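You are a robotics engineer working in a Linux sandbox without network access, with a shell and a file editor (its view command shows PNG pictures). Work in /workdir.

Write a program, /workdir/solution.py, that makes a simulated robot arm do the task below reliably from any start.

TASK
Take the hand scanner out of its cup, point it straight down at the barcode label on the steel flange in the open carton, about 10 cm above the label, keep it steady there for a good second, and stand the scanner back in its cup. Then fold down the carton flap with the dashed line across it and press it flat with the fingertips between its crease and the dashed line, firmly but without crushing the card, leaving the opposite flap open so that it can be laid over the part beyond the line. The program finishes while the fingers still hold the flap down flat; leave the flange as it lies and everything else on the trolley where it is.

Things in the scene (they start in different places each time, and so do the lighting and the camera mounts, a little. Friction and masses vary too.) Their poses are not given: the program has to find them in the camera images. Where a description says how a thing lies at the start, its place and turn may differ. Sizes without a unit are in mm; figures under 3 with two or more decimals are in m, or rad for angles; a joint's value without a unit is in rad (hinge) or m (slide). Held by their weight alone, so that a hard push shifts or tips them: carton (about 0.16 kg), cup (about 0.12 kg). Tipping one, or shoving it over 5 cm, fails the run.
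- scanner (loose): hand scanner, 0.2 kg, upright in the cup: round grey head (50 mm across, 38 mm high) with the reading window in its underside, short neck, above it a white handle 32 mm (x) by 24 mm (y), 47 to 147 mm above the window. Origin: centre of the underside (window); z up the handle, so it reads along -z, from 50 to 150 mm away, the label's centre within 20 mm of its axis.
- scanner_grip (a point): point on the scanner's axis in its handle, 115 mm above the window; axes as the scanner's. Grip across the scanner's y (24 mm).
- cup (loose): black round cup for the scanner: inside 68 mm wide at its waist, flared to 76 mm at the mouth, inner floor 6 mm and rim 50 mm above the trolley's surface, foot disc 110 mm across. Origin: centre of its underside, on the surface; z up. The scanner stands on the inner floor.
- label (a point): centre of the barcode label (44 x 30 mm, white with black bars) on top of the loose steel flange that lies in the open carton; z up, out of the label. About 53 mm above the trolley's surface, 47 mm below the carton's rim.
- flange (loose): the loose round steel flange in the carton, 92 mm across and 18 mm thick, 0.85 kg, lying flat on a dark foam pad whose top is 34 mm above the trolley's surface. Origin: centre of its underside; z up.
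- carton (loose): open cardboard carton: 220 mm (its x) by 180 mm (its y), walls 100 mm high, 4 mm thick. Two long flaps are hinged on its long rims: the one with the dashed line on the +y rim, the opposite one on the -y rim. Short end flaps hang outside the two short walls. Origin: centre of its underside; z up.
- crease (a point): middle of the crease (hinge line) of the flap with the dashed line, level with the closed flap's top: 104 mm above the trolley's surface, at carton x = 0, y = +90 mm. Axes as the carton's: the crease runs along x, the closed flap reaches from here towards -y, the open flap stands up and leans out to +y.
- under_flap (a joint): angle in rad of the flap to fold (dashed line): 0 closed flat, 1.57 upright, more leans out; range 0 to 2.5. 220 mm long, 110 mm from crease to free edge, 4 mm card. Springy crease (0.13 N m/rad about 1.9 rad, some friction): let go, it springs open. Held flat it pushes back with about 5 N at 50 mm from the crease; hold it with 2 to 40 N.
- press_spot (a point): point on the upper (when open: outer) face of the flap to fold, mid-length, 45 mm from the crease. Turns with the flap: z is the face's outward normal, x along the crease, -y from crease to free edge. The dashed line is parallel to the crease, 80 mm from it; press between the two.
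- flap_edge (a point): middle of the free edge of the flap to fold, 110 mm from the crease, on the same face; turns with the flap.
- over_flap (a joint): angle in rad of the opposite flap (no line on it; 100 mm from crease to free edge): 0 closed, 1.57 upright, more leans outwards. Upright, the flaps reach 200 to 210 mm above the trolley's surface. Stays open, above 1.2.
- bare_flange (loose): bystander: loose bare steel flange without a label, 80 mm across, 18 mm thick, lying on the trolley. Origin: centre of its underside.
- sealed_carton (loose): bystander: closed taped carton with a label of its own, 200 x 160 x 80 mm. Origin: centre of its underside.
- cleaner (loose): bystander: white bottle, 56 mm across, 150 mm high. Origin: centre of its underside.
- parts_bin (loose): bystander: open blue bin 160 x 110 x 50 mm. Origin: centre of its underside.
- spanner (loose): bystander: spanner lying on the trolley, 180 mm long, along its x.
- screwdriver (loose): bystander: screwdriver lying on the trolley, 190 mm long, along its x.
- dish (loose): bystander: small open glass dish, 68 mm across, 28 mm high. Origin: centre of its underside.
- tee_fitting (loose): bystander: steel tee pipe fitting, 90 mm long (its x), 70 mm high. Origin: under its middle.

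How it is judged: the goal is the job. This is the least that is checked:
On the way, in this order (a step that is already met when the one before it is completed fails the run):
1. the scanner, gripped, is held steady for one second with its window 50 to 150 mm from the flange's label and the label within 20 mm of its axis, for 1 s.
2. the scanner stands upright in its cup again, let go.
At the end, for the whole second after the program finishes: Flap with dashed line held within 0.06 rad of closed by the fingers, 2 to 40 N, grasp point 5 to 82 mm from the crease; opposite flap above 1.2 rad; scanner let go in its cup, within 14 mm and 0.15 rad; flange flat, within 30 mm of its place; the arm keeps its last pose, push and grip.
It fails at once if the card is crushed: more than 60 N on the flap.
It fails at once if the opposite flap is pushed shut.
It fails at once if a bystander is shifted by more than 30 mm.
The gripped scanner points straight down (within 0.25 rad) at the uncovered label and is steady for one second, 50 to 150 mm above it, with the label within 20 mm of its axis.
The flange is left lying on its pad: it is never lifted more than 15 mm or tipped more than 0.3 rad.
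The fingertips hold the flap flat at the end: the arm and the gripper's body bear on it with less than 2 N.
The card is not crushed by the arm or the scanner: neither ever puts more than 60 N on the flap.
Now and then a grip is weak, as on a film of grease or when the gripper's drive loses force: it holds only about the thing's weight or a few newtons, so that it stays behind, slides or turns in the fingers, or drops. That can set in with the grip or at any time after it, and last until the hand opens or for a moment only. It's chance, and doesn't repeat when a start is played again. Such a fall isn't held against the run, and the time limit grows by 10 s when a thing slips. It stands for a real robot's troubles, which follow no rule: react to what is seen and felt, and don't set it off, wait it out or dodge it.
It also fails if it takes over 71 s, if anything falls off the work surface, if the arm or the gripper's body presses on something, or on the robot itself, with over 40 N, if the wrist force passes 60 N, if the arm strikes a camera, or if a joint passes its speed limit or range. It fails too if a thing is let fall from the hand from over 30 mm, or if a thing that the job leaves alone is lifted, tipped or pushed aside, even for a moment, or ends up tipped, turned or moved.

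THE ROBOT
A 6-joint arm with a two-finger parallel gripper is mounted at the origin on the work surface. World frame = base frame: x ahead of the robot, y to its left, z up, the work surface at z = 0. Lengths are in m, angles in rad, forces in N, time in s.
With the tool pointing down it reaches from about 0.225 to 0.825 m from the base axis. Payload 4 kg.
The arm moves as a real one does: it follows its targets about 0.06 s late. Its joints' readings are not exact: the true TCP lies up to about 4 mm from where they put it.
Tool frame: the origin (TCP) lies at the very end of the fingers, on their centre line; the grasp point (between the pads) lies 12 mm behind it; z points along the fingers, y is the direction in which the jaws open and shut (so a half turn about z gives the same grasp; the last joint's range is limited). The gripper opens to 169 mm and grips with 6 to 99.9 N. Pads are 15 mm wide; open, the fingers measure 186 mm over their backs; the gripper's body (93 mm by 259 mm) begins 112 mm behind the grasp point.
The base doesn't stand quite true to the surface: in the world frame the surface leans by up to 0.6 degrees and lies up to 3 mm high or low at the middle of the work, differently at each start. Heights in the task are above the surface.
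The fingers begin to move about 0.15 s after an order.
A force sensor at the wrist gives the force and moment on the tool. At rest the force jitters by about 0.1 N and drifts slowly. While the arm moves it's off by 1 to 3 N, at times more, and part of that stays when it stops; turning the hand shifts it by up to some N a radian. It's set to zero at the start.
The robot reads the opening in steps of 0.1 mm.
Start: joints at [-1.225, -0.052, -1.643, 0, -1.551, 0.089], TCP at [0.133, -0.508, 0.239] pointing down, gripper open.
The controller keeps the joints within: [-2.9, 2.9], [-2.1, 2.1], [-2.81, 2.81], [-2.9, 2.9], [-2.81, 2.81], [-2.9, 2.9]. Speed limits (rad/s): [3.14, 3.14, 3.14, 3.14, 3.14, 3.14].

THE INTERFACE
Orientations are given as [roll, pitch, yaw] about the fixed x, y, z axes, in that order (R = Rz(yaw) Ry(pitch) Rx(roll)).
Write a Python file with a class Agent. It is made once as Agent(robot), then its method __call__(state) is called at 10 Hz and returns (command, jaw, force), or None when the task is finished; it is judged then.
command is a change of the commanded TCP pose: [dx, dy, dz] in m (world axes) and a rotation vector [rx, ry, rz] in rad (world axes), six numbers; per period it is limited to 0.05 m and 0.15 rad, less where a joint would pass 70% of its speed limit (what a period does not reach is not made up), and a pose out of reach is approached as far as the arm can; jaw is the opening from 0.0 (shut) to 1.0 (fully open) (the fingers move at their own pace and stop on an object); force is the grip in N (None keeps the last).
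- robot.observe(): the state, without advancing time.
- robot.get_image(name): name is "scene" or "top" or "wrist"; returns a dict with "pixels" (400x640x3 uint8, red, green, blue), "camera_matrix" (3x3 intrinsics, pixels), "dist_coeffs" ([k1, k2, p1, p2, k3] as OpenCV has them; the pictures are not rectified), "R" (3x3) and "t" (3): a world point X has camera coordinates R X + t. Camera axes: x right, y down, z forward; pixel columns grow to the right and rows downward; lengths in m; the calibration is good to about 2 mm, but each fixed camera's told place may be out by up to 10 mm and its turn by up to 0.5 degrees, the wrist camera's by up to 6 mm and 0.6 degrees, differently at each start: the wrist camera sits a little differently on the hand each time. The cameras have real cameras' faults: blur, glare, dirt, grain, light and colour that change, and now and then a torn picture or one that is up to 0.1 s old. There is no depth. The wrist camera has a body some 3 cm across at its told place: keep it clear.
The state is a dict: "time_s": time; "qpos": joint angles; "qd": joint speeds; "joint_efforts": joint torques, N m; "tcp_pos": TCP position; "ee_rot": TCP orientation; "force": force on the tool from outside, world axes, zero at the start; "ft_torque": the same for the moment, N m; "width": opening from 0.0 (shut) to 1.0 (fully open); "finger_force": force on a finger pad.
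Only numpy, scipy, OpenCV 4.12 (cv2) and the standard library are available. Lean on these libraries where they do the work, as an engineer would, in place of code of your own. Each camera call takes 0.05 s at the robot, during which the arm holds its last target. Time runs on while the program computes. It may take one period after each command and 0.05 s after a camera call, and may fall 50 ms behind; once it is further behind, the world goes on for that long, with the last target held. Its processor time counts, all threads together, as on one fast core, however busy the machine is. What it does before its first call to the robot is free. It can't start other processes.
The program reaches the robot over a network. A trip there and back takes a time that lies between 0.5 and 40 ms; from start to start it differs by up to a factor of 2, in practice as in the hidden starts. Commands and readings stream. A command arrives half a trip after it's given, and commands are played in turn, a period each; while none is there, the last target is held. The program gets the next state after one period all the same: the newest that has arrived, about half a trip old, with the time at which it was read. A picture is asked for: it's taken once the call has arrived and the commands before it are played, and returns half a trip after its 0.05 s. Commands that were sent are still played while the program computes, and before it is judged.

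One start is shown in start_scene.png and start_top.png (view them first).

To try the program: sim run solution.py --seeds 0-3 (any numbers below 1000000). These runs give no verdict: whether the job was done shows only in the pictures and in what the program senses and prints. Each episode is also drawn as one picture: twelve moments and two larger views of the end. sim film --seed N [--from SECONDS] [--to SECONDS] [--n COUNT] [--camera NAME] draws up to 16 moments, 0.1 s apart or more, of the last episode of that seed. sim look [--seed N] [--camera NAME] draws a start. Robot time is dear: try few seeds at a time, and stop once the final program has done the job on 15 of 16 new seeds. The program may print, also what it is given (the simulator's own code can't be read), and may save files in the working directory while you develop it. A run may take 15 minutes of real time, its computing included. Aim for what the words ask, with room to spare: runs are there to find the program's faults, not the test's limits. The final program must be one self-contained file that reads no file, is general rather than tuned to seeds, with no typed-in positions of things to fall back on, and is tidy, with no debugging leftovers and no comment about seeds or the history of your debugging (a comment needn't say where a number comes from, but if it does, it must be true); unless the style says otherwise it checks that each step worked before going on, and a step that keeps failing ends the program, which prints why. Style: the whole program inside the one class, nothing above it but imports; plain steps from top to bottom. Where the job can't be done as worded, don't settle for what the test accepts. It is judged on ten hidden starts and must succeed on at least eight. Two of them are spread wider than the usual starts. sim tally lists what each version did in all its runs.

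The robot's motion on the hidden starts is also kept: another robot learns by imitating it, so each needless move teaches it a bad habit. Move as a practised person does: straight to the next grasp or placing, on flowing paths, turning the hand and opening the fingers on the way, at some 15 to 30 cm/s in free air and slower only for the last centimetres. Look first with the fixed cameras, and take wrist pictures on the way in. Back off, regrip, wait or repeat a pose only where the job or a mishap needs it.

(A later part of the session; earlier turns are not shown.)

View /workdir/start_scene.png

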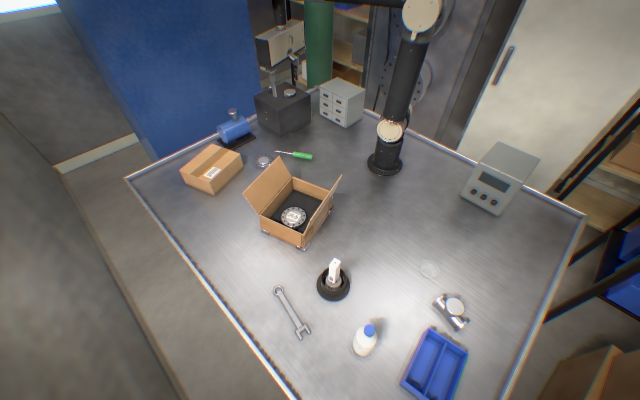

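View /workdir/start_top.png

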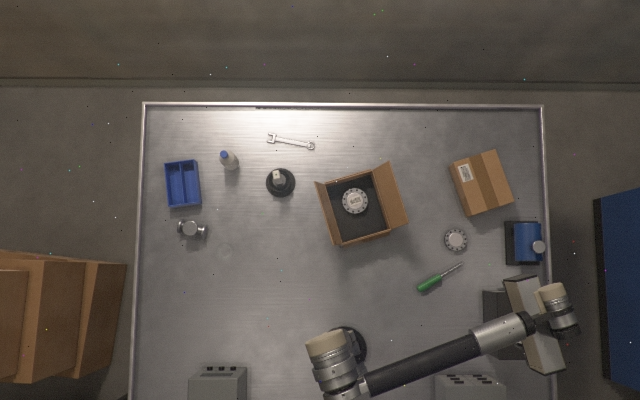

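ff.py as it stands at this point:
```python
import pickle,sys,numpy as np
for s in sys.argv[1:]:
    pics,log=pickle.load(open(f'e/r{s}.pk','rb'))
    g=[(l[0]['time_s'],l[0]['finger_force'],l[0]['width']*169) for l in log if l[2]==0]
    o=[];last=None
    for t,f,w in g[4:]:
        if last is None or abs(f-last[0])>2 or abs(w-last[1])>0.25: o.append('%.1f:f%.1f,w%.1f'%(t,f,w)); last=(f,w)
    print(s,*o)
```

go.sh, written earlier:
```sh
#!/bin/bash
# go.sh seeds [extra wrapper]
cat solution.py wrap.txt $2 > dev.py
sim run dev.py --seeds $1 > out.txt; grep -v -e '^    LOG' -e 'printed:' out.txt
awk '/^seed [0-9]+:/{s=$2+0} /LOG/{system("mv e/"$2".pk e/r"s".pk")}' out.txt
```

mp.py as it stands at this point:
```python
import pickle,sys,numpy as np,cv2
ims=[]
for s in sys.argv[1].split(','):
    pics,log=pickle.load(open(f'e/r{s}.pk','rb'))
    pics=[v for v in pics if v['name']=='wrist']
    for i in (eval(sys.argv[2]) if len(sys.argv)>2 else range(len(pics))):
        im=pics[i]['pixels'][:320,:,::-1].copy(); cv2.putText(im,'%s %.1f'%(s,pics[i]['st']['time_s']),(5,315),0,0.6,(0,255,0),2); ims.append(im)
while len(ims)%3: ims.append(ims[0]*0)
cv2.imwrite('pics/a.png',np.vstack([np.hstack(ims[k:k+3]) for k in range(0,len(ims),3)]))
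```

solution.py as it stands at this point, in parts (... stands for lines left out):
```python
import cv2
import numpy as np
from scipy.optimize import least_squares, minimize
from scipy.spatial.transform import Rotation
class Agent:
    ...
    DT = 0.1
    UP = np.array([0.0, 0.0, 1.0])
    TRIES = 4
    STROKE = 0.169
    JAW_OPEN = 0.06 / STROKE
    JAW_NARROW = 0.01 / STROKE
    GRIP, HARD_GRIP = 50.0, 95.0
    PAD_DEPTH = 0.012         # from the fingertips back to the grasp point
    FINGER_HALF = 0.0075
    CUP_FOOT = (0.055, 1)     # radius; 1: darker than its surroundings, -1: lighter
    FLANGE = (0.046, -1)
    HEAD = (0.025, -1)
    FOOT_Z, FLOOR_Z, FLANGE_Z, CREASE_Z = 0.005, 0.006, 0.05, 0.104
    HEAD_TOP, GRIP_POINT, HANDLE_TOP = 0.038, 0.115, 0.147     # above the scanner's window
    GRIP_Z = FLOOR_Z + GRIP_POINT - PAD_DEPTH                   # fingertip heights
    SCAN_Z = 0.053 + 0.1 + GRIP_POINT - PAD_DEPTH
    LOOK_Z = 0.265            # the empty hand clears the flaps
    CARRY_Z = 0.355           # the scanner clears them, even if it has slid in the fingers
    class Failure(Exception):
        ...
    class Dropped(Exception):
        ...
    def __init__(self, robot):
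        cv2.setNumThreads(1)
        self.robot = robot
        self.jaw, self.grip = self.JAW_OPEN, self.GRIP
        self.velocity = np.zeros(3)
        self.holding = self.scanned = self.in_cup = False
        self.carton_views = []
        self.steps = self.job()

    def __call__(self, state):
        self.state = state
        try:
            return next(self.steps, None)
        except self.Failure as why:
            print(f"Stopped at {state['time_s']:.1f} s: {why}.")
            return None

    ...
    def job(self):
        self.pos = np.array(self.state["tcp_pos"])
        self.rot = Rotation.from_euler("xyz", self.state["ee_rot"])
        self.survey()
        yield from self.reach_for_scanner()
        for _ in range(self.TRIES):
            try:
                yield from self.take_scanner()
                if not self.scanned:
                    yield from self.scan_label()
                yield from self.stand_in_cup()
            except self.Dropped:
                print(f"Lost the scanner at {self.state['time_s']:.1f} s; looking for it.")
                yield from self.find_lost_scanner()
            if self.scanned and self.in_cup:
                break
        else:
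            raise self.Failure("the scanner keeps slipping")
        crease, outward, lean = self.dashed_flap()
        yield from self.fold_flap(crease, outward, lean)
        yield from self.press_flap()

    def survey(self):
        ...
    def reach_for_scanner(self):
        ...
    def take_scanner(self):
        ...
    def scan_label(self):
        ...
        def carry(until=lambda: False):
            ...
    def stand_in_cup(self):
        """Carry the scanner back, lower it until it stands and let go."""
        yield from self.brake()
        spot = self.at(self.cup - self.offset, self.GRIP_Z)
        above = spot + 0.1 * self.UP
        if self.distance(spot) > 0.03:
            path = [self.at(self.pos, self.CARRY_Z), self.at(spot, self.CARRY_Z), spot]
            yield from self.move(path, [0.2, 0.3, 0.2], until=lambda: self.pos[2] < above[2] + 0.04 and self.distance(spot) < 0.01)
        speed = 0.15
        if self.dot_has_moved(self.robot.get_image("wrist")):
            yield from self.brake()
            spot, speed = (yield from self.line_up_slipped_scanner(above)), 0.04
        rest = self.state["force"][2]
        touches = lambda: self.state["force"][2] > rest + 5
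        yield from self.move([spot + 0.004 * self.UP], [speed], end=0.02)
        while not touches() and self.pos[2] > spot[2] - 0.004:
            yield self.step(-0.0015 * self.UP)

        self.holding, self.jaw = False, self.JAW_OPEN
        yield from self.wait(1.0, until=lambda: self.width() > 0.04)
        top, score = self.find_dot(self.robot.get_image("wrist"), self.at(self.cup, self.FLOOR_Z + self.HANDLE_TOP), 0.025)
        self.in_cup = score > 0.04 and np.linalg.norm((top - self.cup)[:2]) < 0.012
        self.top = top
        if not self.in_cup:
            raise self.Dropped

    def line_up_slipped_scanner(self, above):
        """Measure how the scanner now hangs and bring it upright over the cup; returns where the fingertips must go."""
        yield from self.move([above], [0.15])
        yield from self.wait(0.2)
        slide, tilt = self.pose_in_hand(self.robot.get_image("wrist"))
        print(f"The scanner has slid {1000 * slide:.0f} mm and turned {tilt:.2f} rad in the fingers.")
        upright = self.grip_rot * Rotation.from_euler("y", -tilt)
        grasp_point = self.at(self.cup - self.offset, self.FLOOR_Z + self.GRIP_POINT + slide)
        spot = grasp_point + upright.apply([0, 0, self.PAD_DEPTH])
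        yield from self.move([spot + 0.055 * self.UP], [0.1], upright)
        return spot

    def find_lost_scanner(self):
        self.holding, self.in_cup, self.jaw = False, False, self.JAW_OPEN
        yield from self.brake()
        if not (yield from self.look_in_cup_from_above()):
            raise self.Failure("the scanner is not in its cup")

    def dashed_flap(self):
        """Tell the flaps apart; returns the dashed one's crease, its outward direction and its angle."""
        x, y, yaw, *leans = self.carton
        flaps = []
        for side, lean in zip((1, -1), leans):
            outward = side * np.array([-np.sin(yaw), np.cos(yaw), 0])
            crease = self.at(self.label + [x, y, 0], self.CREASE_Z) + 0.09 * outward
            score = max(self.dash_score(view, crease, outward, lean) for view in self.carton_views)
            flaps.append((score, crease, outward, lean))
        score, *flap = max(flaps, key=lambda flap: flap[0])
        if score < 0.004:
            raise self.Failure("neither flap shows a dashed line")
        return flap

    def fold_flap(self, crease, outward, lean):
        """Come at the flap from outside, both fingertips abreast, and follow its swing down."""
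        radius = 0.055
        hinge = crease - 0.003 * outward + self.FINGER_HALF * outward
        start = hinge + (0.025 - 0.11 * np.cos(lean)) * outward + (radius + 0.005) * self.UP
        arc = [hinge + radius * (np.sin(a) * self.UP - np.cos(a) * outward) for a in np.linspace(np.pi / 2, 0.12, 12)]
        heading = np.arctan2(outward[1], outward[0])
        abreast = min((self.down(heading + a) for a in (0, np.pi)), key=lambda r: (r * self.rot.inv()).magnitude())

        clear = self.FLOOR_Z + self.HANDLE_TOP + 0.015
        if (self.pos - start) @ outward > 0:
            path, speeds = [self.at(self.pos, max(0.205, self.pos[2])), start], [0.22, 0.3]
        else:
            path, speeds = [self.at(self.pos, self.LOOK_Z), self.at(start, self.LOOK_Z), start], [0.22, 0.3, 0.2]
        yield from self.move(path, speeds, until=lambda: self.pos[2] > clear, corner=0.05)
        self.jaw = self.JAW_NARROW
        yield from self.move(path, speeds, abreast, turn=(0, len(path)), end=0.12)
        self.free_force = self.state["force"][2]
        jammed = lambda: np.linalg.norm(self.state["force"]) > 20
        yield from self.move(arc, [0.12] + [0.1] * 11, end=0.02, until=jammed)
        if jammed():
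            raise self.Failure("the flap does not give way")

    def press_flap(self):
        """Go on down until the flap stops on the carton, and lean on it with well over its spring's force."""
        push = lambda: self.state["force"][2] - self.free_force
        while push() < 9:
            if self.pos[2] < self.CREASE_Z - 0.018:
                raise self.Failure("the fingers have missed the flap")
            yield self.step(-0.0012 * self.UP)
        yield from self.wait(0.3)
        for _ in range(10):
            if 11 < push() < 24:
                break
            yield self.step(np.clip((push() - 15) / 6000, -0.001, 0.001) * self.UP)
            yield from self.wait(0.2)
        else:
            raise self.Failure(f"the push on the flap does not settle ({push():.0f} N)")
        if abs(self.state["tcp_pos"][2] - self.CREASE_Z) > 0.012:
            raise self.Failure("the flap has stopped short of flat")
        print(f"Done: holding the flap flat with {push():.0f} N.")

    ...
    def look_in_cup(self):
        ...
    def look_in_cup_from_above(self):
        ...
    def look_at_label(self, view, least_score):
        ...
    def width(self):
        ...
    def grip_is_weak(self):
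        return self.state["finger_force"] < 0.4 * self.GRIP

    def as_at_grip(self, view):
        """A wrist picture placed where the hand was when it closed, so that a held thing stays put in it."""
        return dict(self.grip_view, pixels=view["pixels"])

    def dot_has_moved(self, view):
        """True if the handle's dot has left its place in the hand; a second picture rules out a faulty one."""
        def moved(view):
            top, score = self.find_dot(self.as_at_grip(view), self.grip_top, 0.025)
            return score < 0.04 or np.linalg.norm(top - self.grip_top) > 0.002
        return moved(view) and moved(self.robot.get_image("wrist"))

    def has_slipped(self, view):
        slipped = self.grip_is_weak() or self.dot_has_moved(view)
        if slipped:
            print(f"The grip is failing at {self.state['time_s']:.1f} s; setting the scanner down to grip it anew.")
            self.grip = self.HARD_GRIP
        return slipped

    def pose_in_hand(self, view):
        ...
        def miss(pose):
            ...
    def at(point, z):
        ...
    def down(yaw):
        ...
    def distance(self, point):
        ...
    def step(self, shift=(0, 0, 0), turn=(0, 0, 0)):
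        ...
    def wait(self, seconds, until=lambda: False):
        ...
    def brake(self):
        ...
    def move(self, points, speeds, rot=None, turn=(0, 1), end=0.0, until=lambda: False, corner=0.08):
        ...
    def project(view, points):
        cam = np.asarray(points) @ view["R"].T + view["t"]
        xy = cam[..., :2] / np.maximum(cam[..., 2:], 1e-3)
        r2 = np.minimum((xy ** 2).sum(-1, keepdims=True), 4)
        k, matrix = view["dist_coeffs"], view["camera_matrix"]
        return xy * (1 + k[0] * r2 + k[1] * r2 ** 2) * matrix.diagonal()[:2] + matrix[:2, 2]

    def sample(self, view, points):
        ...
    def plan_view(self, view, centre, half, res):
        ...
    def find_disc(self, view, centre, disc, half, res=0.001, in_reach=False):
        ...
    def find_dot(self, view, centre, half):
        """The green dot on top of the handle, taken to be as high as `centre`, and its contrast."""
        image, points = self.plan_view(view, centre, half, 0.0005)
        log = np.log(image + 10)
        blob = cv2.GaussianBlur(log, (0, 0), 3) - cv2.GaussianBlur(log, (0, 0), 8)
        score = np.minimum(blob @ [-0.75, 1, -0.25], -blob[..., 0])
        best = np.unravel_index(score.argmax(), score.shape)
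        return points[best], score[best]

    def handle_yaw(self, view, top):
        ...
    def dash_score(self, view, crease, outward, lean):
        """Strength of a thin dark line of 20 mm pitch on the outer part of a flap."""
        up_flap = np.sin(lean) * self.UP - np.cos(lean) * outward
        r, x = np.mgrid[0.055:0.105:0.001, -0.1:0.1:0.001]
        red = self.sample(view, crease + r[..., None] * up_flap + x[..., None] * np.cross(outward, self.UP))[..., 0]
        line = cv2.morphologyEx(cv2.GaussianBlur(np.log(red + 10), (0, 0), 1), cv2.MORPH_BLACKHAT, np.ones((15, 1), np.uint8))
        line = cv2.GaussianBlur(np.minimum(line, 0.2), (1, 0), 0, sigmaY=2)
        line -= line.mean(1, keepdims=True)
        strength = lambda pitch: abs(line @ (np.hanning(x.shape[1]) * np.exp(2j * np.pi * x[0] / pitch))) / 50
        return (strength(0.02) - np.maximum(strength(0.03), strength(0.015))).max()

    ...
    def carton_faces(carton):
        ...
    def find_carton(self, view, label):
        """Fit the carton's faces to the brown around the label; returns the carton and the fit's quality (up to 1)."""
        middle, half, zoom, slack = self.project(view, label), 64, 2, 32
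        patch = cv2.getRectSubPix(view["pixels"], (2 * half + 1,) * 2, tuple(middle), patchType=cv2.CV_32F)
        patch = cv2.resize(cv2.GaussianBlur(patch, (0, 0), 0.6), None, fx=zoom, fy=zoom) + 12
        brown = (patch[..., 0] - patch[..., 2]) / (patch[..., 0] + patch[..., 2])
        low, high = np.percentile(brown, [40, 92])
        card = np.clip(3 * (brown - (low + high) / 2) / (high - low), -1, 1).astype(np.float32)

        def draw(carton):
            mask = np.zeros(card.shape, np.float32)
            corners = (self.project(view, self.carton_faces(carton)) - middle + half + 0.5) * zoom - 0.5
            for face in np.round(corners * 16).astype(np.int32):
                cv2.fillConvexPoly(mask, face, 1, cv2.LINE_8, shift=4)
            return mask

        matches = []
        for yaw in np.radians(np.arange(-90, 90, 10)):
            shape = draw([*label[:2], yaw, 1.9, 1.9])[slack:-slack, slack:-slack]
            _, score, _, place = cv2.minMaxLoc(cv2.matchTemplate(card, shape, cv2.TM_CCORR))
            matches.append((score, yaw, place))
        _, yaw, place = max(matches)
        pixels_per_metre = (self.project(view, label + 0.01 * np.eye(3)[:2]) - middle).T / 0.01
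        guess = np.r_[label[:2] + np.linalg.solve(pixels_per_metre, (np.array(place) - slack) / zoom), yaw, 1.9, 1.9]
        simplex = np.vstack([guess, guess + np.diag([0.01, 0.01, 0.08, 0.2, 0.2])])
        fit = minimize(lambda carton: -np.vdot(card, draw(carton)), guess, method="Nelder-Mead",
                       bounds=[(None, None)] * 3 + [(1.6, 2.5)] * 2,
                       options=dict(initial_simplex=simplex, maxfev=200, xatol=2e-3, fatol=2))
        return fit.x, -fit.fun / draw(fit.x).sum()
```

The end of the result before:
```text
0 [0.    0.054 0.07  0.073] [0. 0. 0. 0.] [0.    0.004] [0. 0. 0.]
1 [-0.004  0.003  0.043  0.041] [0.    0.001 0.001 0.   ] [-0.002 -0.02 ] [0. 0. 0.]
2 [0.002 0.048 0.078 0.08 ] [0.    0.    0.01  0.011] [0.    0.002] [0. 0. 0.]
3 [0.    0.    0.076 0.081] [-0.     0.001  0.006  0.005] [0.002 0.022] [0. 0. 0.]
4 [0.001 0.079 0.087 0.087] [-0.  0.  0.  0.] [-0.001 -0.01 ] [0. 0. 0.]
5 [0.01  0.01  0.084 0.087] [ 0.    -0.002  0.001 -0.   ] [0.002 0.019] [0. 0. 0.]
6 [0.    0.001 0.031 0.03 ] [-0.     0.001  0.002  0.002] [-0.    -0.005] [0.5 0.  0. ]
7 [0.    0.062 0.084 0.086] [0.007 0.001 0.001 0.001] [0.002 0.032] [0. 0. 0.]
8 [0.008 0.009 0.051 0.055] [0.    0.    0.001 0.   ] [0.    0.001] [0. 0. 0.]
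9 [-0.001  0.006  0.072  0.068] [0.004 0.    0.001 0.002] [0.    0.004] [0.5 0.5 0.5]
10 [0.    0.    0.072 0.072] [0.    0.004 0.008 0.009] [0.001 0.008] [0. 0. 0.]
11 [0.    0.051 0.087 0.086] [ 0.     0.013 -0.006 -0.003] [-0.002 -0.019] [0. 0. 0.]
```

```bash
cd /workdir; python3 - <<'E'
s=open('solution.py').read()
a=s.index("    def dashed_flap(self):"); b=s.index("    def fold_flap(")
s=s[:a]+'''    def find_dashed_flap(self):
        """Tell the flaps apart; returns the dashed one's crease, its outward direction and its angle."""
        x, y, yaw, *leans = self.carton
        centre = self.at(self.label + [x, y, 0], self.CREASE_Z)
        across = np.array([-np.sin(yaw), np.cos(yaw), 0])
        flaps = [(centre + 0.09 * outward, outward, lean) for outward, lean in zip((across, -across), leans)]
        for attempt in range(self.TRIES):
            scores = [max(self.dash_score(view, *flap) for view in self.carton_views) for flap in flaps]
            if max(scores) > max(0.018, 1.5 * min(scores)) or attempt > 0 and max(scores) > 2 * min(scores):
                return flaps[np.argmax(scores)]
            path = [self.at(self.pos, self.LOOK_Z), self.at(centre, self.LOOK_Z)]
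            yield from self.move(path, [0.22, 0.3], self.down(yaw), turn=(1, 2), corner=0.05)
            self.carton_views = [self.robot.get_image("wrist")]
        raise self.Failure("neither flap clearly shows a dashed line")

'''+s[b:]
s=s.replace("crease, outward, lean = self.dashed_flap()","crease, outward, lean = yield from self.find_dashed_flap()")
open('solution.py','w').write(s)
E
cat > inj_drop.txt <<'E'

_B2 = Agent
class Agent(_B2):
    done = False
    def __call__(s, st):
        a = super().__call__(st)
        if a is not None and s.holding and not s.done:
            mode = int(abs(s.carton[3]) * 1e4) % 3
            d = s.distance(s.label)
            if (mode == 0 and d < 0.3 and s.pos[2] > .3) or (mode == 1 and s.pos[2] < 0.257 and d < .01 and not s.velocity.any()) or (mode == 2 and s.scanned and s.distance(s.cup) < 0.12):
                s.done = True; s.k = 3; print('INJECT', mode, st['time_s'], s.pos)
        if a is not None and s.done and s.k > 0:
            s.k -= 1; return a[0], 0.028 / 0.169, a[2]
        return a
E
./go.sh 12-17 inj_drop.txt
```

```text
seed 12: ran (15.42 s, 0.44 s of it while the program computed)
  peaks (forces smoothed over 0.04 s; joint_speed as a share of its limit): {'wrist_N': 8.88, 'joint_speed': 0.3}
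    INJECT 2 12.1333 [0.5817 0.2846 0.355 ]
    Lost the scanner at 12.7 s; looking for it.
    Stopped at 14.0 s: the scanner is not in its cup.
seed 13: ran (11.72 s, 0.52 s of it while the program computed)
  peaks (forces smoothed over 0.04 s; joint_speed as a share of its limit): {'wrist_N': 7.66, 'joint_speed': 0.31}
    INJECT 0 7.675 [0.5302 0.2408 0.355 ]
    The grip is failing at 7.9 s; setting the scanner down to grip it anew.
    Lost the scanner at 8.3 s; looking for it.
    Stopped at 10.3 s: the scanner is not in its cup.
seed 14: ran (11.72 s, 0.35 s of it while the program computed)
  peaks (forces smoothed over 0.04 s; joint_speed as a share of its limit): {'wrist_N': 7.36, 'joint_speed': 0.35}
    INJECT 0 7.5 [0.4782 0.1738 0.355 ]
    The grip is failing at 7.7 s; setting the scanner down to grip it anew.
    Lost the scanner at 8.2 s; looking for it.
    Stopped at 10.4 s: the scanner is not in its cup.
seed 15: ran (15.55 s, 0.44 s of it while the program computed)
  peaks (forces smoothed over 0.04 s; joint_speed as a share of its limit): {'wrist_N': 10.42, 'joint_speed': 0.33}
    INJECT 1 9.9417 [ 0.6295 -0.1315  0.256 ]
    The grip is failing at 10.1 s; setting the scanner down to grip it anew.
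    Lost the scanner at 10.6 s; looking for it.
    Stopped at 14.2 s: the scanner is not in its cup.
seed 16: ran (15.2 s, 0.36 s of it while the program computed)
  peaks (forces smoothed over 0.04 s; joint_speed as a share of its limit): {'wrist_N': 9.88, 'joint_speed': 0.31}
    INJECT 2 11.925 [0.4736 0.2537 0.355 ]
    Lost the scanner at 12.5 s; looking for it.
    Stopped at 13.8 s: the scanner is not in its cup.
seed 17: ran (14.19 s, 0.17 s of it while the program computed)
  peaks (forces smoothed over 0.04 s; joint_speed as a share of its limit): {'wrist_N': 10.71, 'joint_speed': 0.5}
    INJECT 2 10.9167 [0.4587 0.1143 0.355 ]
    Lost the scanner at 11.5 s; looking for it.
    Stopped at 12.8 s: the scanner is not in its cup.
seed 12 drawn, picture: /workdir/pics/film_40_12.png
seed 13 drawn, picture: /workdir/pics/film_40_13.png
seed 14 drawn, picture: /workdir/pics/film_40_14.png
seed 15 drawn, picture: /workdir/pics/film_40_15.png
seed 16 drawn, picture: /workdir/pics/film_40_16.png
seed 17 drawn, picture: /workdir/pics/film_40_17.png
6 run
```

```bash
cd /workdir; python3 -c "
import cv2,numpy as np
im=[cv2.imread(f'pics/film_40_{s}.png')[675:] for s in range(12,18)]
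im=[np.hstack([i[:,:600],i[80:380,660:1060].repeat(3,0).repeat(3,1)[::2,::2][:,:400]]) for i in im]
cv2.imwrite('pics/a.png',np.vstack([np.hstack(im[k:k+2]) for k in (0,2,4)]))"
```

View /workdir/pics/a.png

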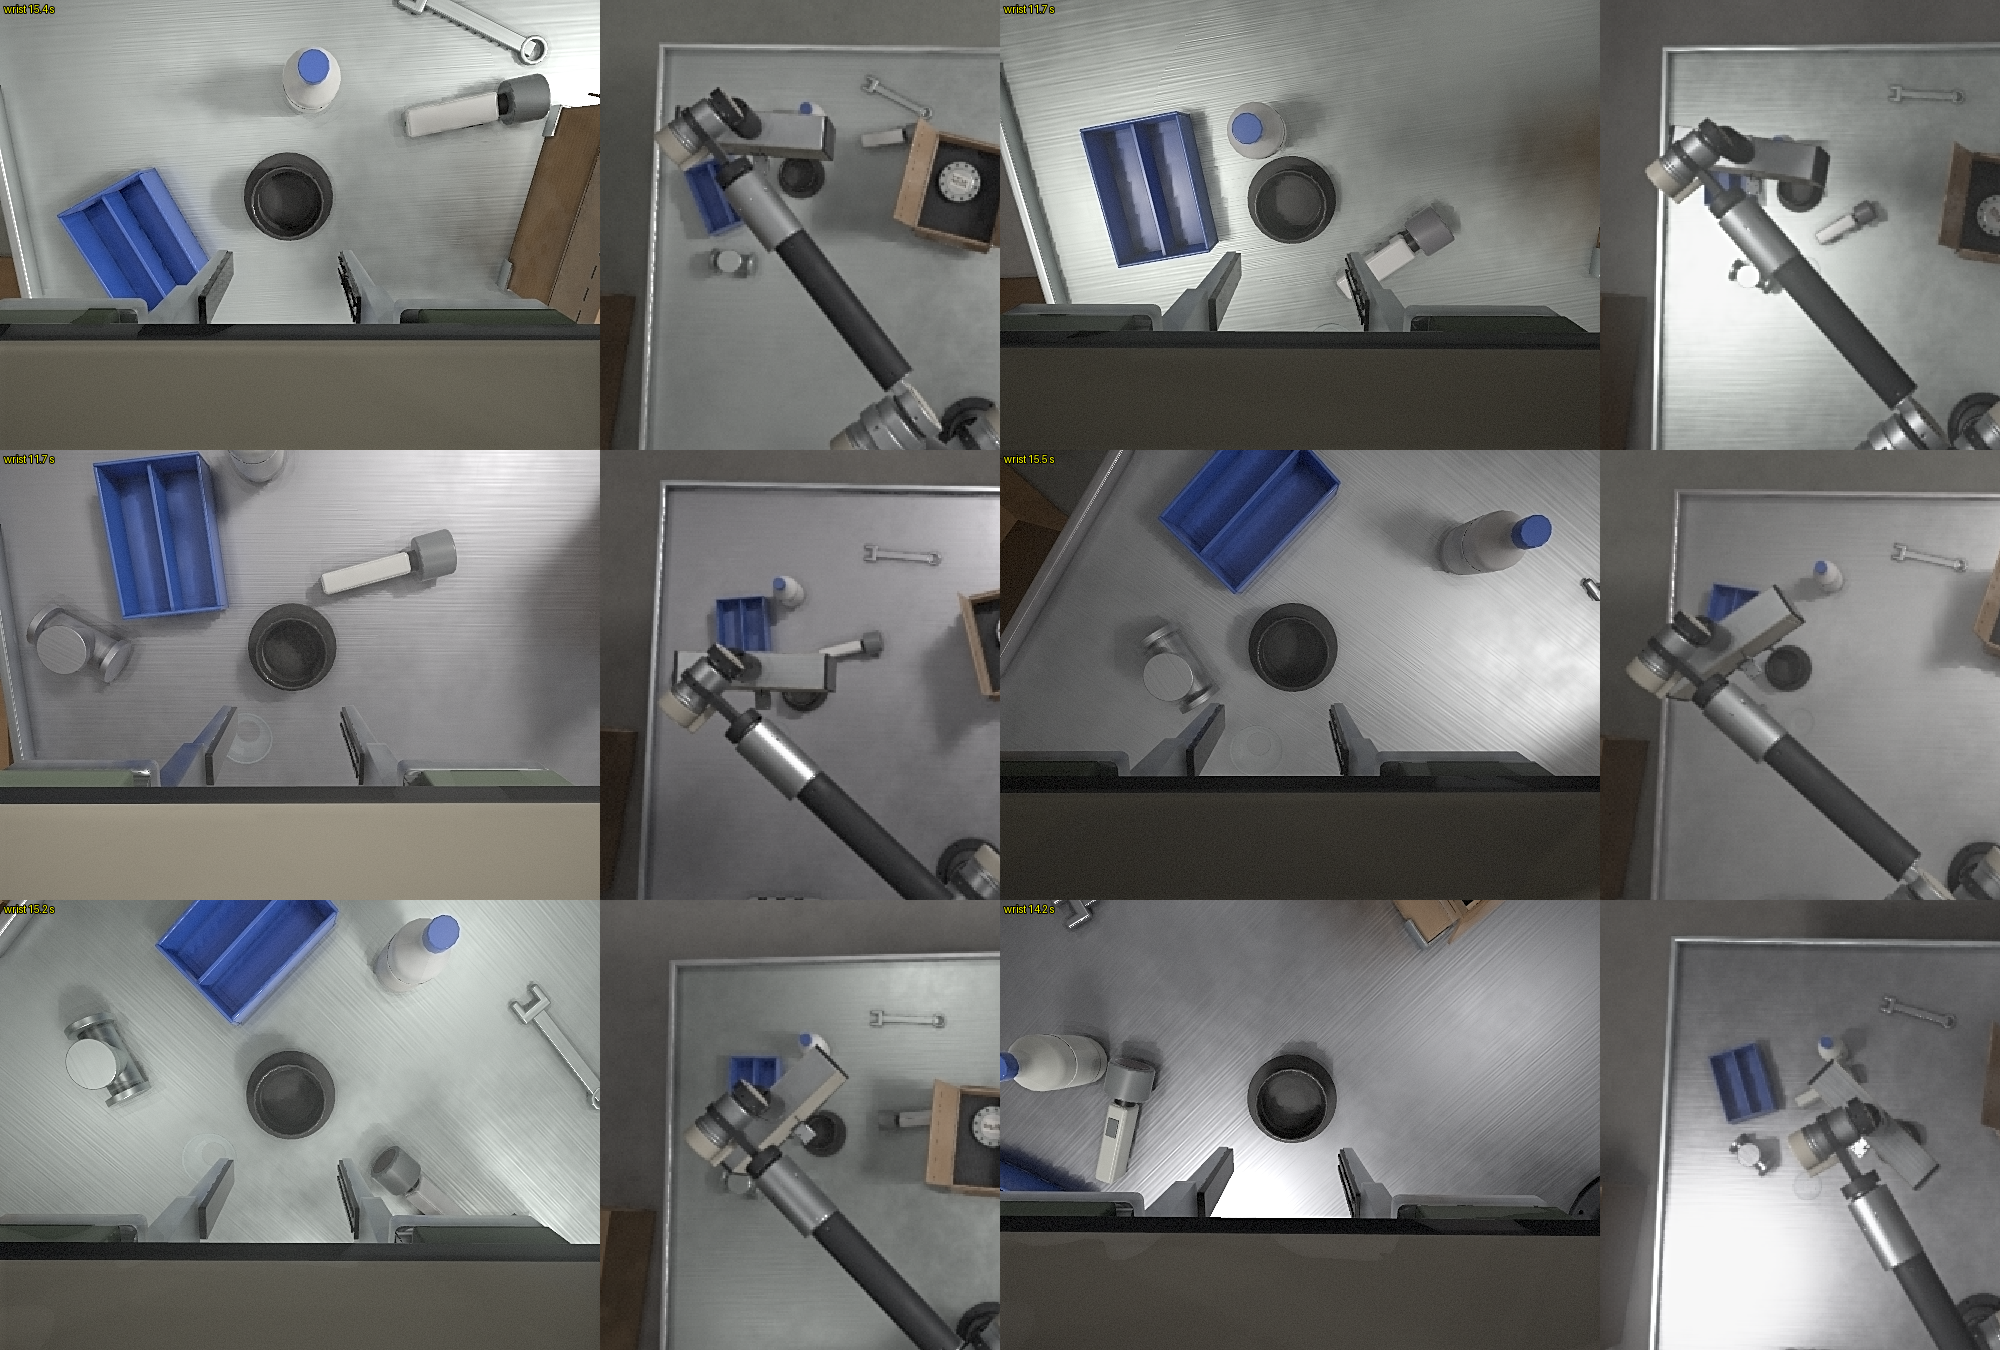

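```bash
cd /workdir; sim film --seed 15 --from 9.9 --to 12 --n 8 --camera wrist
```

View /workdir/pics/film_40_15.png

```text
picture: /workdir/pics/part_0_15.png
```

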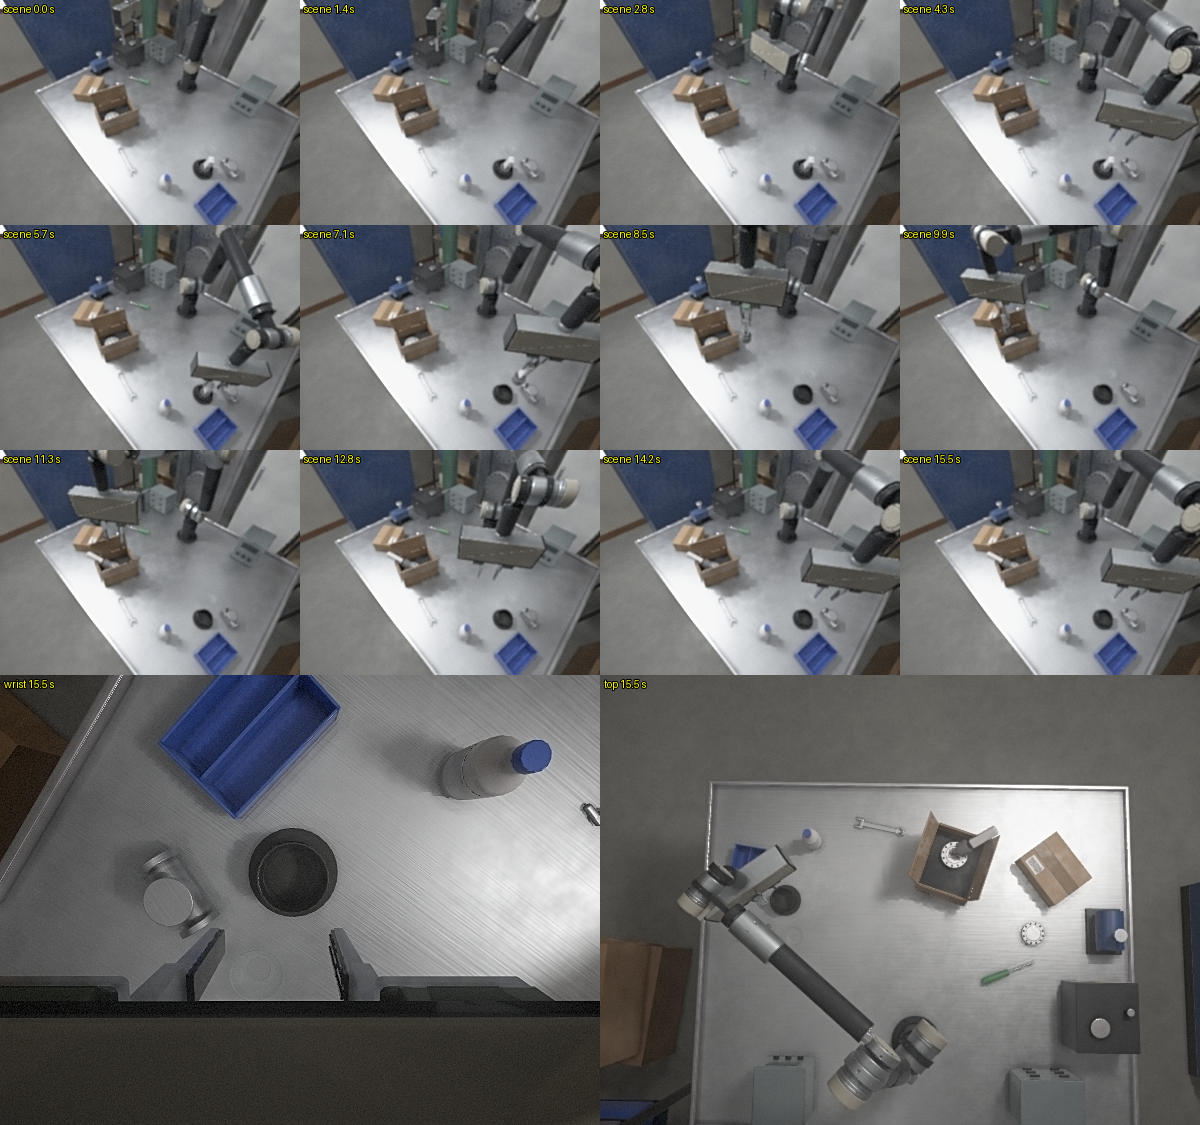

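```bash
cd /workdir; cat > inj_slip.txt <<'E'

_B2 = Agent
class Agent(_B2):
    n = 0; fake = 0; weak = False
    def __call__(s, st):
        if s.fake > 0: st = dict(st, finger_force=50.0)
        a = super().__call__(st)
        if a is not None and s.fake > 0:
            s.fake -= 1
            if s.fake > 2: return a[0], 0.03 / 0.169, a[2]
        if a is not None and s.weak:
            if s.jaw > 0: s.weak = False
            elif s.distance(s.cup) > 0.1 or s.weak == 2: s.weak = 2; return a[0], a[1], 6.0
        return a
    def take_scanner(s):
        yield from super().take_scanner()
        s.n += 1
        if s.n > 1: return
        mode = _os.getpid() % 4
        print('INJECT', mode)
        if mode == 0: s.fake = 10
        if mode == 1: s.weak = True
        if mode >= 2:
            t = 0.2 if mode == 2 else -0.12
            s.jaw = s.JAW_OPEN; yield from s.wait(0.4)
            r = s.rot * Rotation.from_euler('y', -t)
            yield from s.move([s.pos + (0.012 + (0.012 if mode == 2 else 0.025)) * s.UP + r.apply([0, 0, .012])], [0.1], r)
            s.jaw = 0; yield from s.wait(0.6)
            yield from s.move([s.pos + 0.06 * s.UP], [0.1])
            yield from s.move([s.pos + 0.02 * s.UP], [0.1], s.grip_rot)
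E
./go.sh 12-15 inj_slip.txt
```

```text
seed 12: ran (26.75 s, 0.51 s of it while the program computed)
  peaks (forces smoothed over 0.04 s; joint_speed as a share of its limit): {'wrist_N': 14.42, 'joint_speed': 0.54}
    INJECT 3
    The grip is failing at 8.5 s; setting the scanner down to grip it anew.
    The scanner has slid 25 mm and turned -0.05 rad in the fingers.
    Done: holding the flap flat with 14 N.
seed 13: ran (26.12 s, 1.2 s of it while the program computed)
  peaks (forces smoothed over 0.04 s; joint_speed as a share of its limit): {'wrist_N': 17.42, 'joint_speed': 0.56}
    INJECT 0
    The grip is failing at 7.2 s; setting the scanner down to grip it anew.
    Lost the scanner at 7.9 s; looking for it.
    Done: holding the flap flat with 17 N.
seed 14: ran (24.76 s, 0.19 s of it while the program computed)
  peaks (forces smoothed over 0.04 s; joint_speed as a share of its limit): {'wrist_N': 13.13, 'joint_speed': 0.35}
    INJECT 0
    The grip is failing at 6.0 s; setting the scanner down to grip it anew.
    Lost the scanner at 6.6 s; looking for it.
    Done: holding the flap flat with 13 N.
seed 15: ran (25.04 s, 0.33 s of it while the program computed)
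  peaks (forces smoothed over 0.04 s; joint_speed as a share of its limit): {'wrist_N': 38.66, 'joint_speed': 0.41}
    INJECT 2
    Lost the scanner at 17.8 s; looking for it.
    Done: holding the flap flat with 12 N.
seed 12 drawn, picture: /workdir/pics/film_44_12.png
seed 13 drawn, picture: /workdir/pics/film_44_13.png
seed 14 drawn, picture: /workdir/pics/film_44_14.png
seed 15 drawn, picture: /workdir/pics/film_44_15.png
4 run
```

```bash
cd /workdir; cat > t3.py <<'E'
import pickle,numpy as np,cv2
from solution import Agent
np.set_printoptions(precision=2,suppress=True,linewidth=170)
A=Agent(None); rows=[]
for s in range(16):
    pics,log=pickle.load(open(f'e/r{s}.pk','rb'))
    t=np.array([l[0]['time_s'] for l in log]); d=np.diff(t)
    if s>=12: print('gaps',[(float(round(a,1)),float(round(b,2))) for a,b in zip(t,d) if b>0.19])
    P=[v for v in pics if v['name']=='wrist' and 0.02<v['st']['width']*.169<.026][:6]
    ref=P[0]; top=A.find_dot(ref,A.at(ref['pos'],.153),.02)[0]; rot=A.down(ref['st']['ee_rot'][2])
    u,w=A.project(ref,top-[0,0,.095]+rot.apply([.016,0,0]))
    g=lambda v,h:cv2.getRectSubPix(cv2.GaussianBlur(np.log(v['pixels'].mean(2).astype(np.float32)+10),(0,0),.7),(19,h),(u,w))
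    o=[];r=[]
    for v in P:
        T=np.diff(g(ref,22),axis=0); I=np.diff(g(v,62),axis=0)
        m=cv2.matchTemplate(I,T,cv2.TM_CCOEFF_NORMED)[:,0]; o.append('%d(%.2f,%.2f)'%(m.argmax()-20,m.max(),m[20]))
        r.append(cv2.resize(cv2.getRectSubPix(v['pixels'],(50,60),(u,w))[...,::-1],None,fx=3,fy=3,interpolation=2))
    print(s,*o[1:]); rows.append(np.hstack((r+r)[:4]))
cv2.imwrite('pics/a.png',np.hstack([np.vstack(rows[k:k+6]+[rows[0]*0]*(6-len(rows[k:k+6]))) for k in (0,6,12)]))
E
python3 t3.py
```

View /workdir/pics/a.png

```text
0 0(0.95,0.95) 0(0.94,0.94) 0(0.94,0.94)
1 0(0.72,0.72) 0(0.79,0.79) 0(0.79,0.79)
2 0(0.89,0.89) 0(0.89,0.89) 0(0.90,0.90)
3 0(0.96,0.96) 0(0.97,0.97) 0(0.97,0.97)
4 1(0.79,0.58) 1(0.81,0.77) 1(0.81,0.78)
5 -1(0.89,0.86) -1(0.90,0.79) -1(0.89,0.79)
6 0(0.90,0.90) 0(0.91,0.91) 0(0.91,0.91)
7 0(0.97,0.97) 0(0.98,0.98) 0(0.98,0.98)
8 0(0.86,0.86) 0(0.87,0.87) 0(0.88,0.88)
9 -1(0.83,0.81) -1(0.86,0.77) -1(0.85,0.76)
10 0(0.86,0.86) 0(0.69,0.69) 0(0.67,0.67)
11 0(0.74,0.74) 0(0.63,0.63) 0(0.61,0.61)
gaps [(0.0, 0.81), (8.5, 0.38)]
12 12(0.70,-0.10) -14(0.71,-0.13) -14(0.72,-0.13) -14(0.75,-0.13) -14(0.70,-0.12)
gaps [(0.0, 1.49), (7.2, 0.23), (7.6, 0.23)]
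13 -3(0.94,-0.09) -2(0.91,-0.04) -2(0.75,-0.14) -2(0.74,-0.11) -3(0.74,-0.11)
gaps [(0.0, 0.48), (6.0, 0.23), (6.4, 0.23)]
14 0(0.98,0.98) 0(0.98,0.98) 0(0.96,0.96) 0(0.97,0.97) 0(0.98,0.98)
gaps [(0.0, 0.56), (19.0, 0.21)]
15 -11(0.50,-0.58) -11(0.55,-0.44) -12(0.56,-0.59) -12(0.55,-0.60) -12(0.46,-0.60)
```

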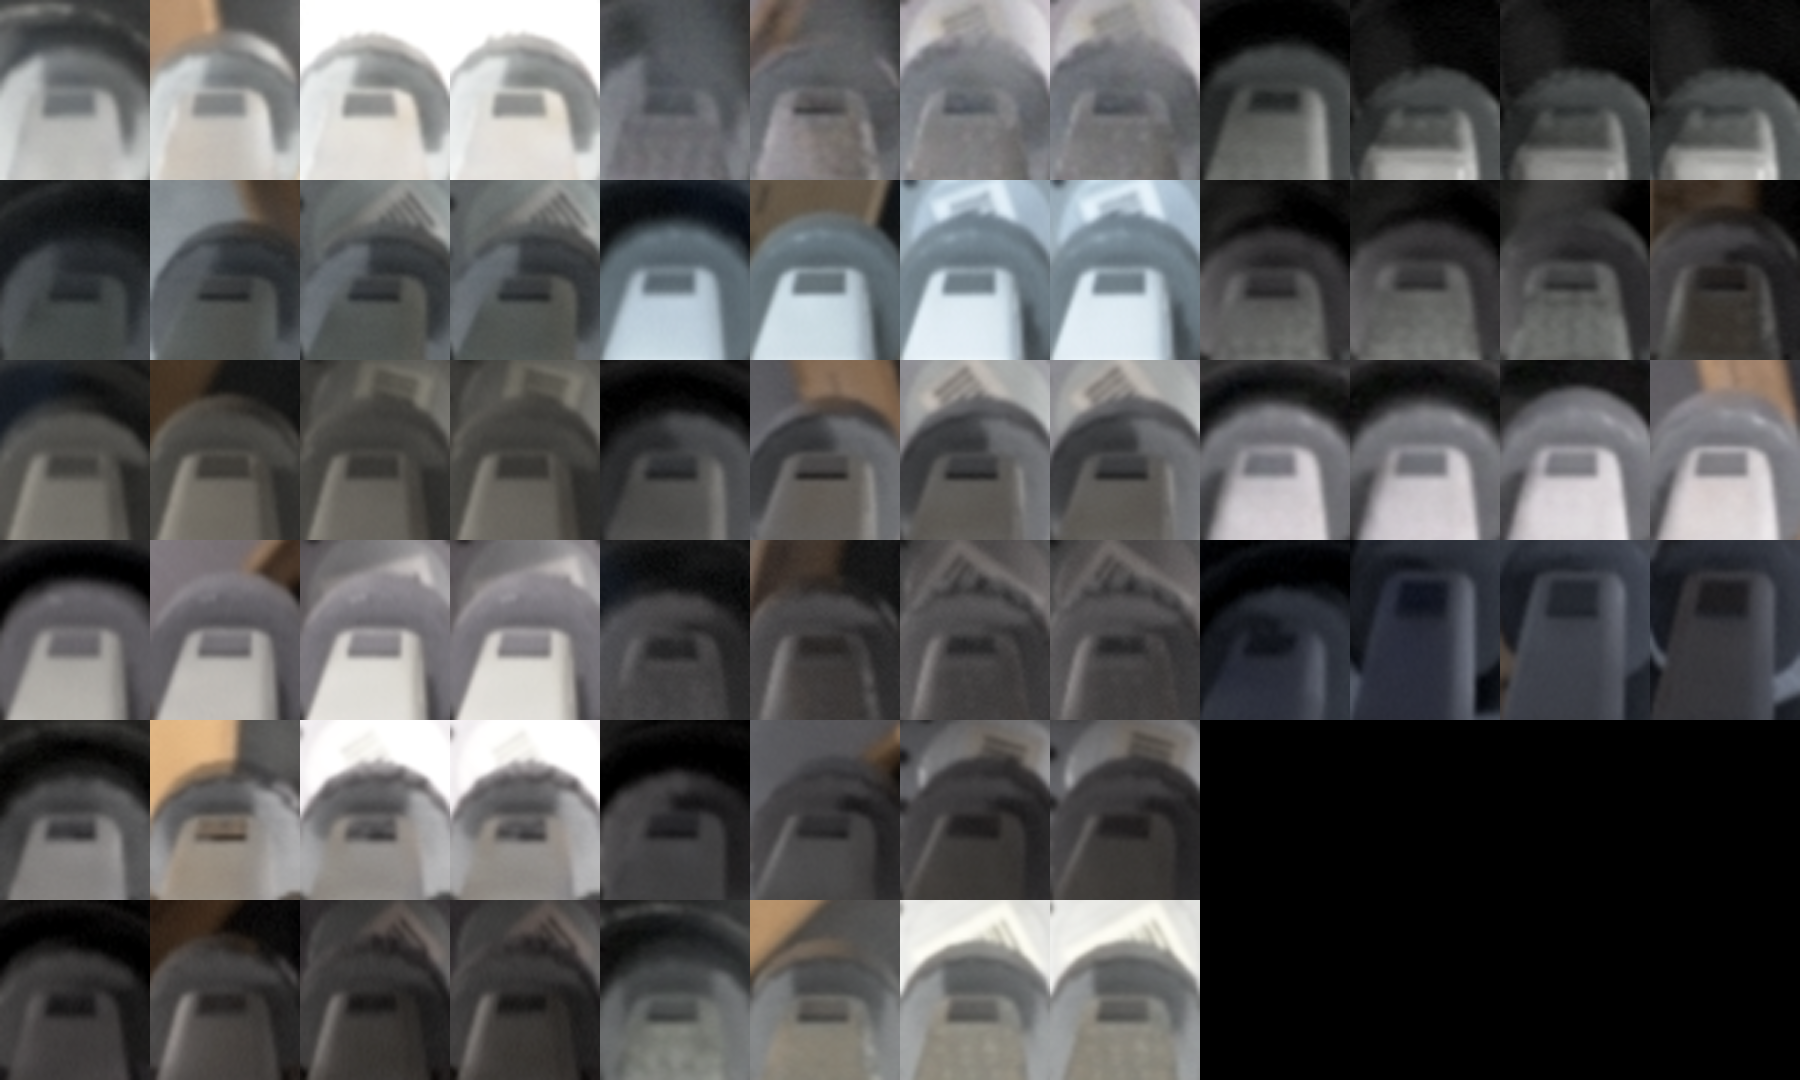

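```bash
cd /workdir; python3 - <<'E'
s=open('solution.py').read()
def rep(a,b):
    global s
    assert a in s,a
    s=s.replace(a,b)
a=s.index("    def dot_has_moved("); b=s.index("    def has_slipped(")
s=s[:a]+'''    def has_shifted(self, view):
        """True if the handle's dot or its trigger has moved in the hand; a second picture rules out a faulty one."""
        trigger = self.project(self.grip_view, self.grip_top + self.grip_rot.apply([0.016, 0, 0.095]))

        def edges(view, rows):
            patch = cv2.getRectSubPix(view["pixels"], (19, rows), tuple(trigger), patchType=cv2.CV_32F)
            return np.diff(cv2.GaussianBlur(np.log(patch.mean(2) + 10), (0, 0), 0.7), axis=0)

        def shifted(view):
            top, score = self.find_dot(self.as_at_grip(view), self.grip_top, 0.025)
            match = cv2.matchTemplate(edges(view, 62), edges(self.grip_view, 22), cv2.TM_CCOEFF_NORMED)
            return score < 0.04 or np.linalg.norm(top - self.grip_top) > 0.002 or match[18:23].max() < match.max() - 0.25

        return shifted(view) and shifted(self.robot.get_image("wrist"))

'''+s[b:]
a=s.index("        speed = 0.15\n"); b=s.index("        self.holding, self.jaw = False, self.JAW_OPEN\n")
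s=s[:a]+'''        askew = self.has_shifted(self.robot.get_image("wrist"))
        for _ in range(self.TRIES):
            if askew:
                spot = yield from self.line_up_slipped_scanner(above)
            hanging = np.median(self.felt)
            push = lambda: self.felt[-1] - hanging
            yield from self.move([spot + 0.004 * self.UP], [0.04 if askew else 0.13], end=0.02, until=lambda: push() > 8)
            while push() < 4 and self.pos[2] > spot[2] - 0.004:
                yield self.step(-0.0015 * self.UP)
            askew = self.state["tcp_pos"][2] > spot[2] + 0.02
            self.velocity = np.zeros(3)
            if not askew:
                break
        else:
            raise self.Failure("the scanner keeps catching on the cup")

'''+s[b:]
rep("self.dot_has_moved(view)","self.has_shifted(view)")
rep("        yield from self.move([above], [0.15])\n","        yield from self.brake()\n        yield from self.move([above], [0.15])\n")
rep("import cv2\n","from collections import deque\n\nimport cv2\n")
rep("        self.carton_views = []\n","        self.carton_views = []\n        self.felt = deque(maxlen=9)       # the latest upward forces on the hand\n")
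rep("        self.state = state\n","        self.state = state\n        self.felt.append(state[\"force\"][2])\n")
rep('self.free_force = self.state["force"][2]','self.free_force = np.median(self.felt)')
rep('push = lambda: self.state["force"][2] - self.free_force','push = lambda: self.felt[-1] - self.free_force')
rep('np.asarray(points) @ view["R"].T + view["t"]','np.einsum("ij,...j->...i", view["R"], points) + view["t"]')
rep("-np.vdot(card, draw(carton))","-(card * draw(carton)).sum()")
rep("blob @ [-0.75, 1, -0.25]","blob[..., 1] - 0.75 * blob[..., 0] - 0.25 * blob[..., 2]")
rep("abs(line @ (np.hanning(x.shape[1]) * np.exp(2j * np.pi * x[0] / pitch))) / 50","abs((line * np.hanning(x.shape[1]) * np.exp(2j * np.pi * x / pitch)).sum(1)) / 50")
open('solution.py','w').write(s)
E
./go.sh 20-27 | grep -v drawn; python3 ff.py 2{0..7}
```

```text
seed 20: ran (21.07 s, 0.41 s of it while the program computed)
  peaks (forces smoothed over 0.04 s; joint_speed as a share of its limit): {'wrist_N': 13.01, 'joint_speed': 0.54}
    Done: holding the flap flat with 13 N.
seed 21: ran (22.83 s, 0.33 s of it while the program computed)
  peaks (forces smoothed over 0.04 s; joint_speed as a share of its limit): {'wrist_N': 15.55, 'joint_speed': 0.34}
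    Done: holding the flap flat with 15 N.
seed 22: ran (22.22 s, 0.48 s of it while the program computed)
  peaks (forces smoothed over 0.04 s; joint_speed as a share of its limit): {'wrist_N': 13.95, 'joint_speed': 0.48}
    Done: holding the flap flat with 14 N.
seed 23: ran (2.93 s, 0.88 s of it while the program computed)
  peaks (forces smoothed over 0.04 s; joint_speed as a share of its limit): {'wrist_N': 0.02, 'joint_speed': 0.0}
    Stopped at 0.0 s: the overhead camera does not show the cup and the open carton.
seed 24: ran (20.68 s, 0.47 s of it while the program computed)
  peaks (forces smoothed over 0.04 s; joint_speed as a share of its limit): {'wrist_N': 16.29, 'joint_speed': 0.56}
    Done: holding the flap flat with 16 N.
seed 25: ran (20.97 s, 0.36 s of it while the program computed)
  peaks (forces smoothed over 0.04 s; joint_speed as a share of its limit): {'wrist_N': 11.95, 'joint_speed': 0.57}
    Done: holding the flap flat with 12 N.
seed 26: ran (20.55 s, 0.44 s of it while the program computed)
  peaks (forces smoothed over 0.04 s; joint_speed as a share of its limit): {'wrist_N': 13.77, 'joint_speed': 0.49}
    Done: holding the flap flat with 13 N.
seed 27: ran (19.94 s, 0.43 s of it while the program computed)
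  peaks (forces smoothed over 0.04 s; joint_speed as a share of its limit): {'wrist_N': 13.91, 'joint_speed': 0.47}
    Done: holding the flap flat with 14 N.
8 run
20 5.6:f49.8,w23.8
21 5.8:f49.8,w23.8
22 5.8:f49.7,w23.8
23
24 5.9:f49.6,w23.8
25 5.2:f49.7,w23.8
26 5.5:f49.8,w23.8
27 5.7:f50.0,w23.8
```

```bash
cd /workdir; cat > t4.py <<'E'
import pickle,numpy as np,cv2
from solution import Agent
A=Agent(None)
pics,log=pickle.load(open('e/r23.pk','rb'))
v=dict(pics[0],pixels=np.sort([p['pixels'] for p in pics[:3]],axis=0)[1])
for d,z in (A.CUP_FOOT,.005),(A.FLANGE,.05):
    r=A.find_disc(v,[.45,0,z],d,.66,.004,True); f=A.find_disc(v,r[0],d,.07); print(r,f)
print(A.find_carton(v,f[0]))
cv2.imwrite('pics/a.png',cv2.resize(v['pixels'][...,::-1],None,fx=2,fy=2,interpolation=2))
E
python3 t4.py
```

View /workdir/pics/a.png

```text
(array([0.53 , 0.38 , 0.005]), np.float32(0.729727)) (array([0.531, 0.377, 0.005]), np.float32(0.5958241))
(array([ 0.626, -0.128,  0.05 ]), np.float32(0.67847383)) (array([ 0.625, -0.127,  0.05 ]), np.float32(0.58287024))
(array([ 0.63488259, -0.13714184, -0.28631801,  2.00548357,  1.92979421]), np.float64(0.35873215840879175))
```

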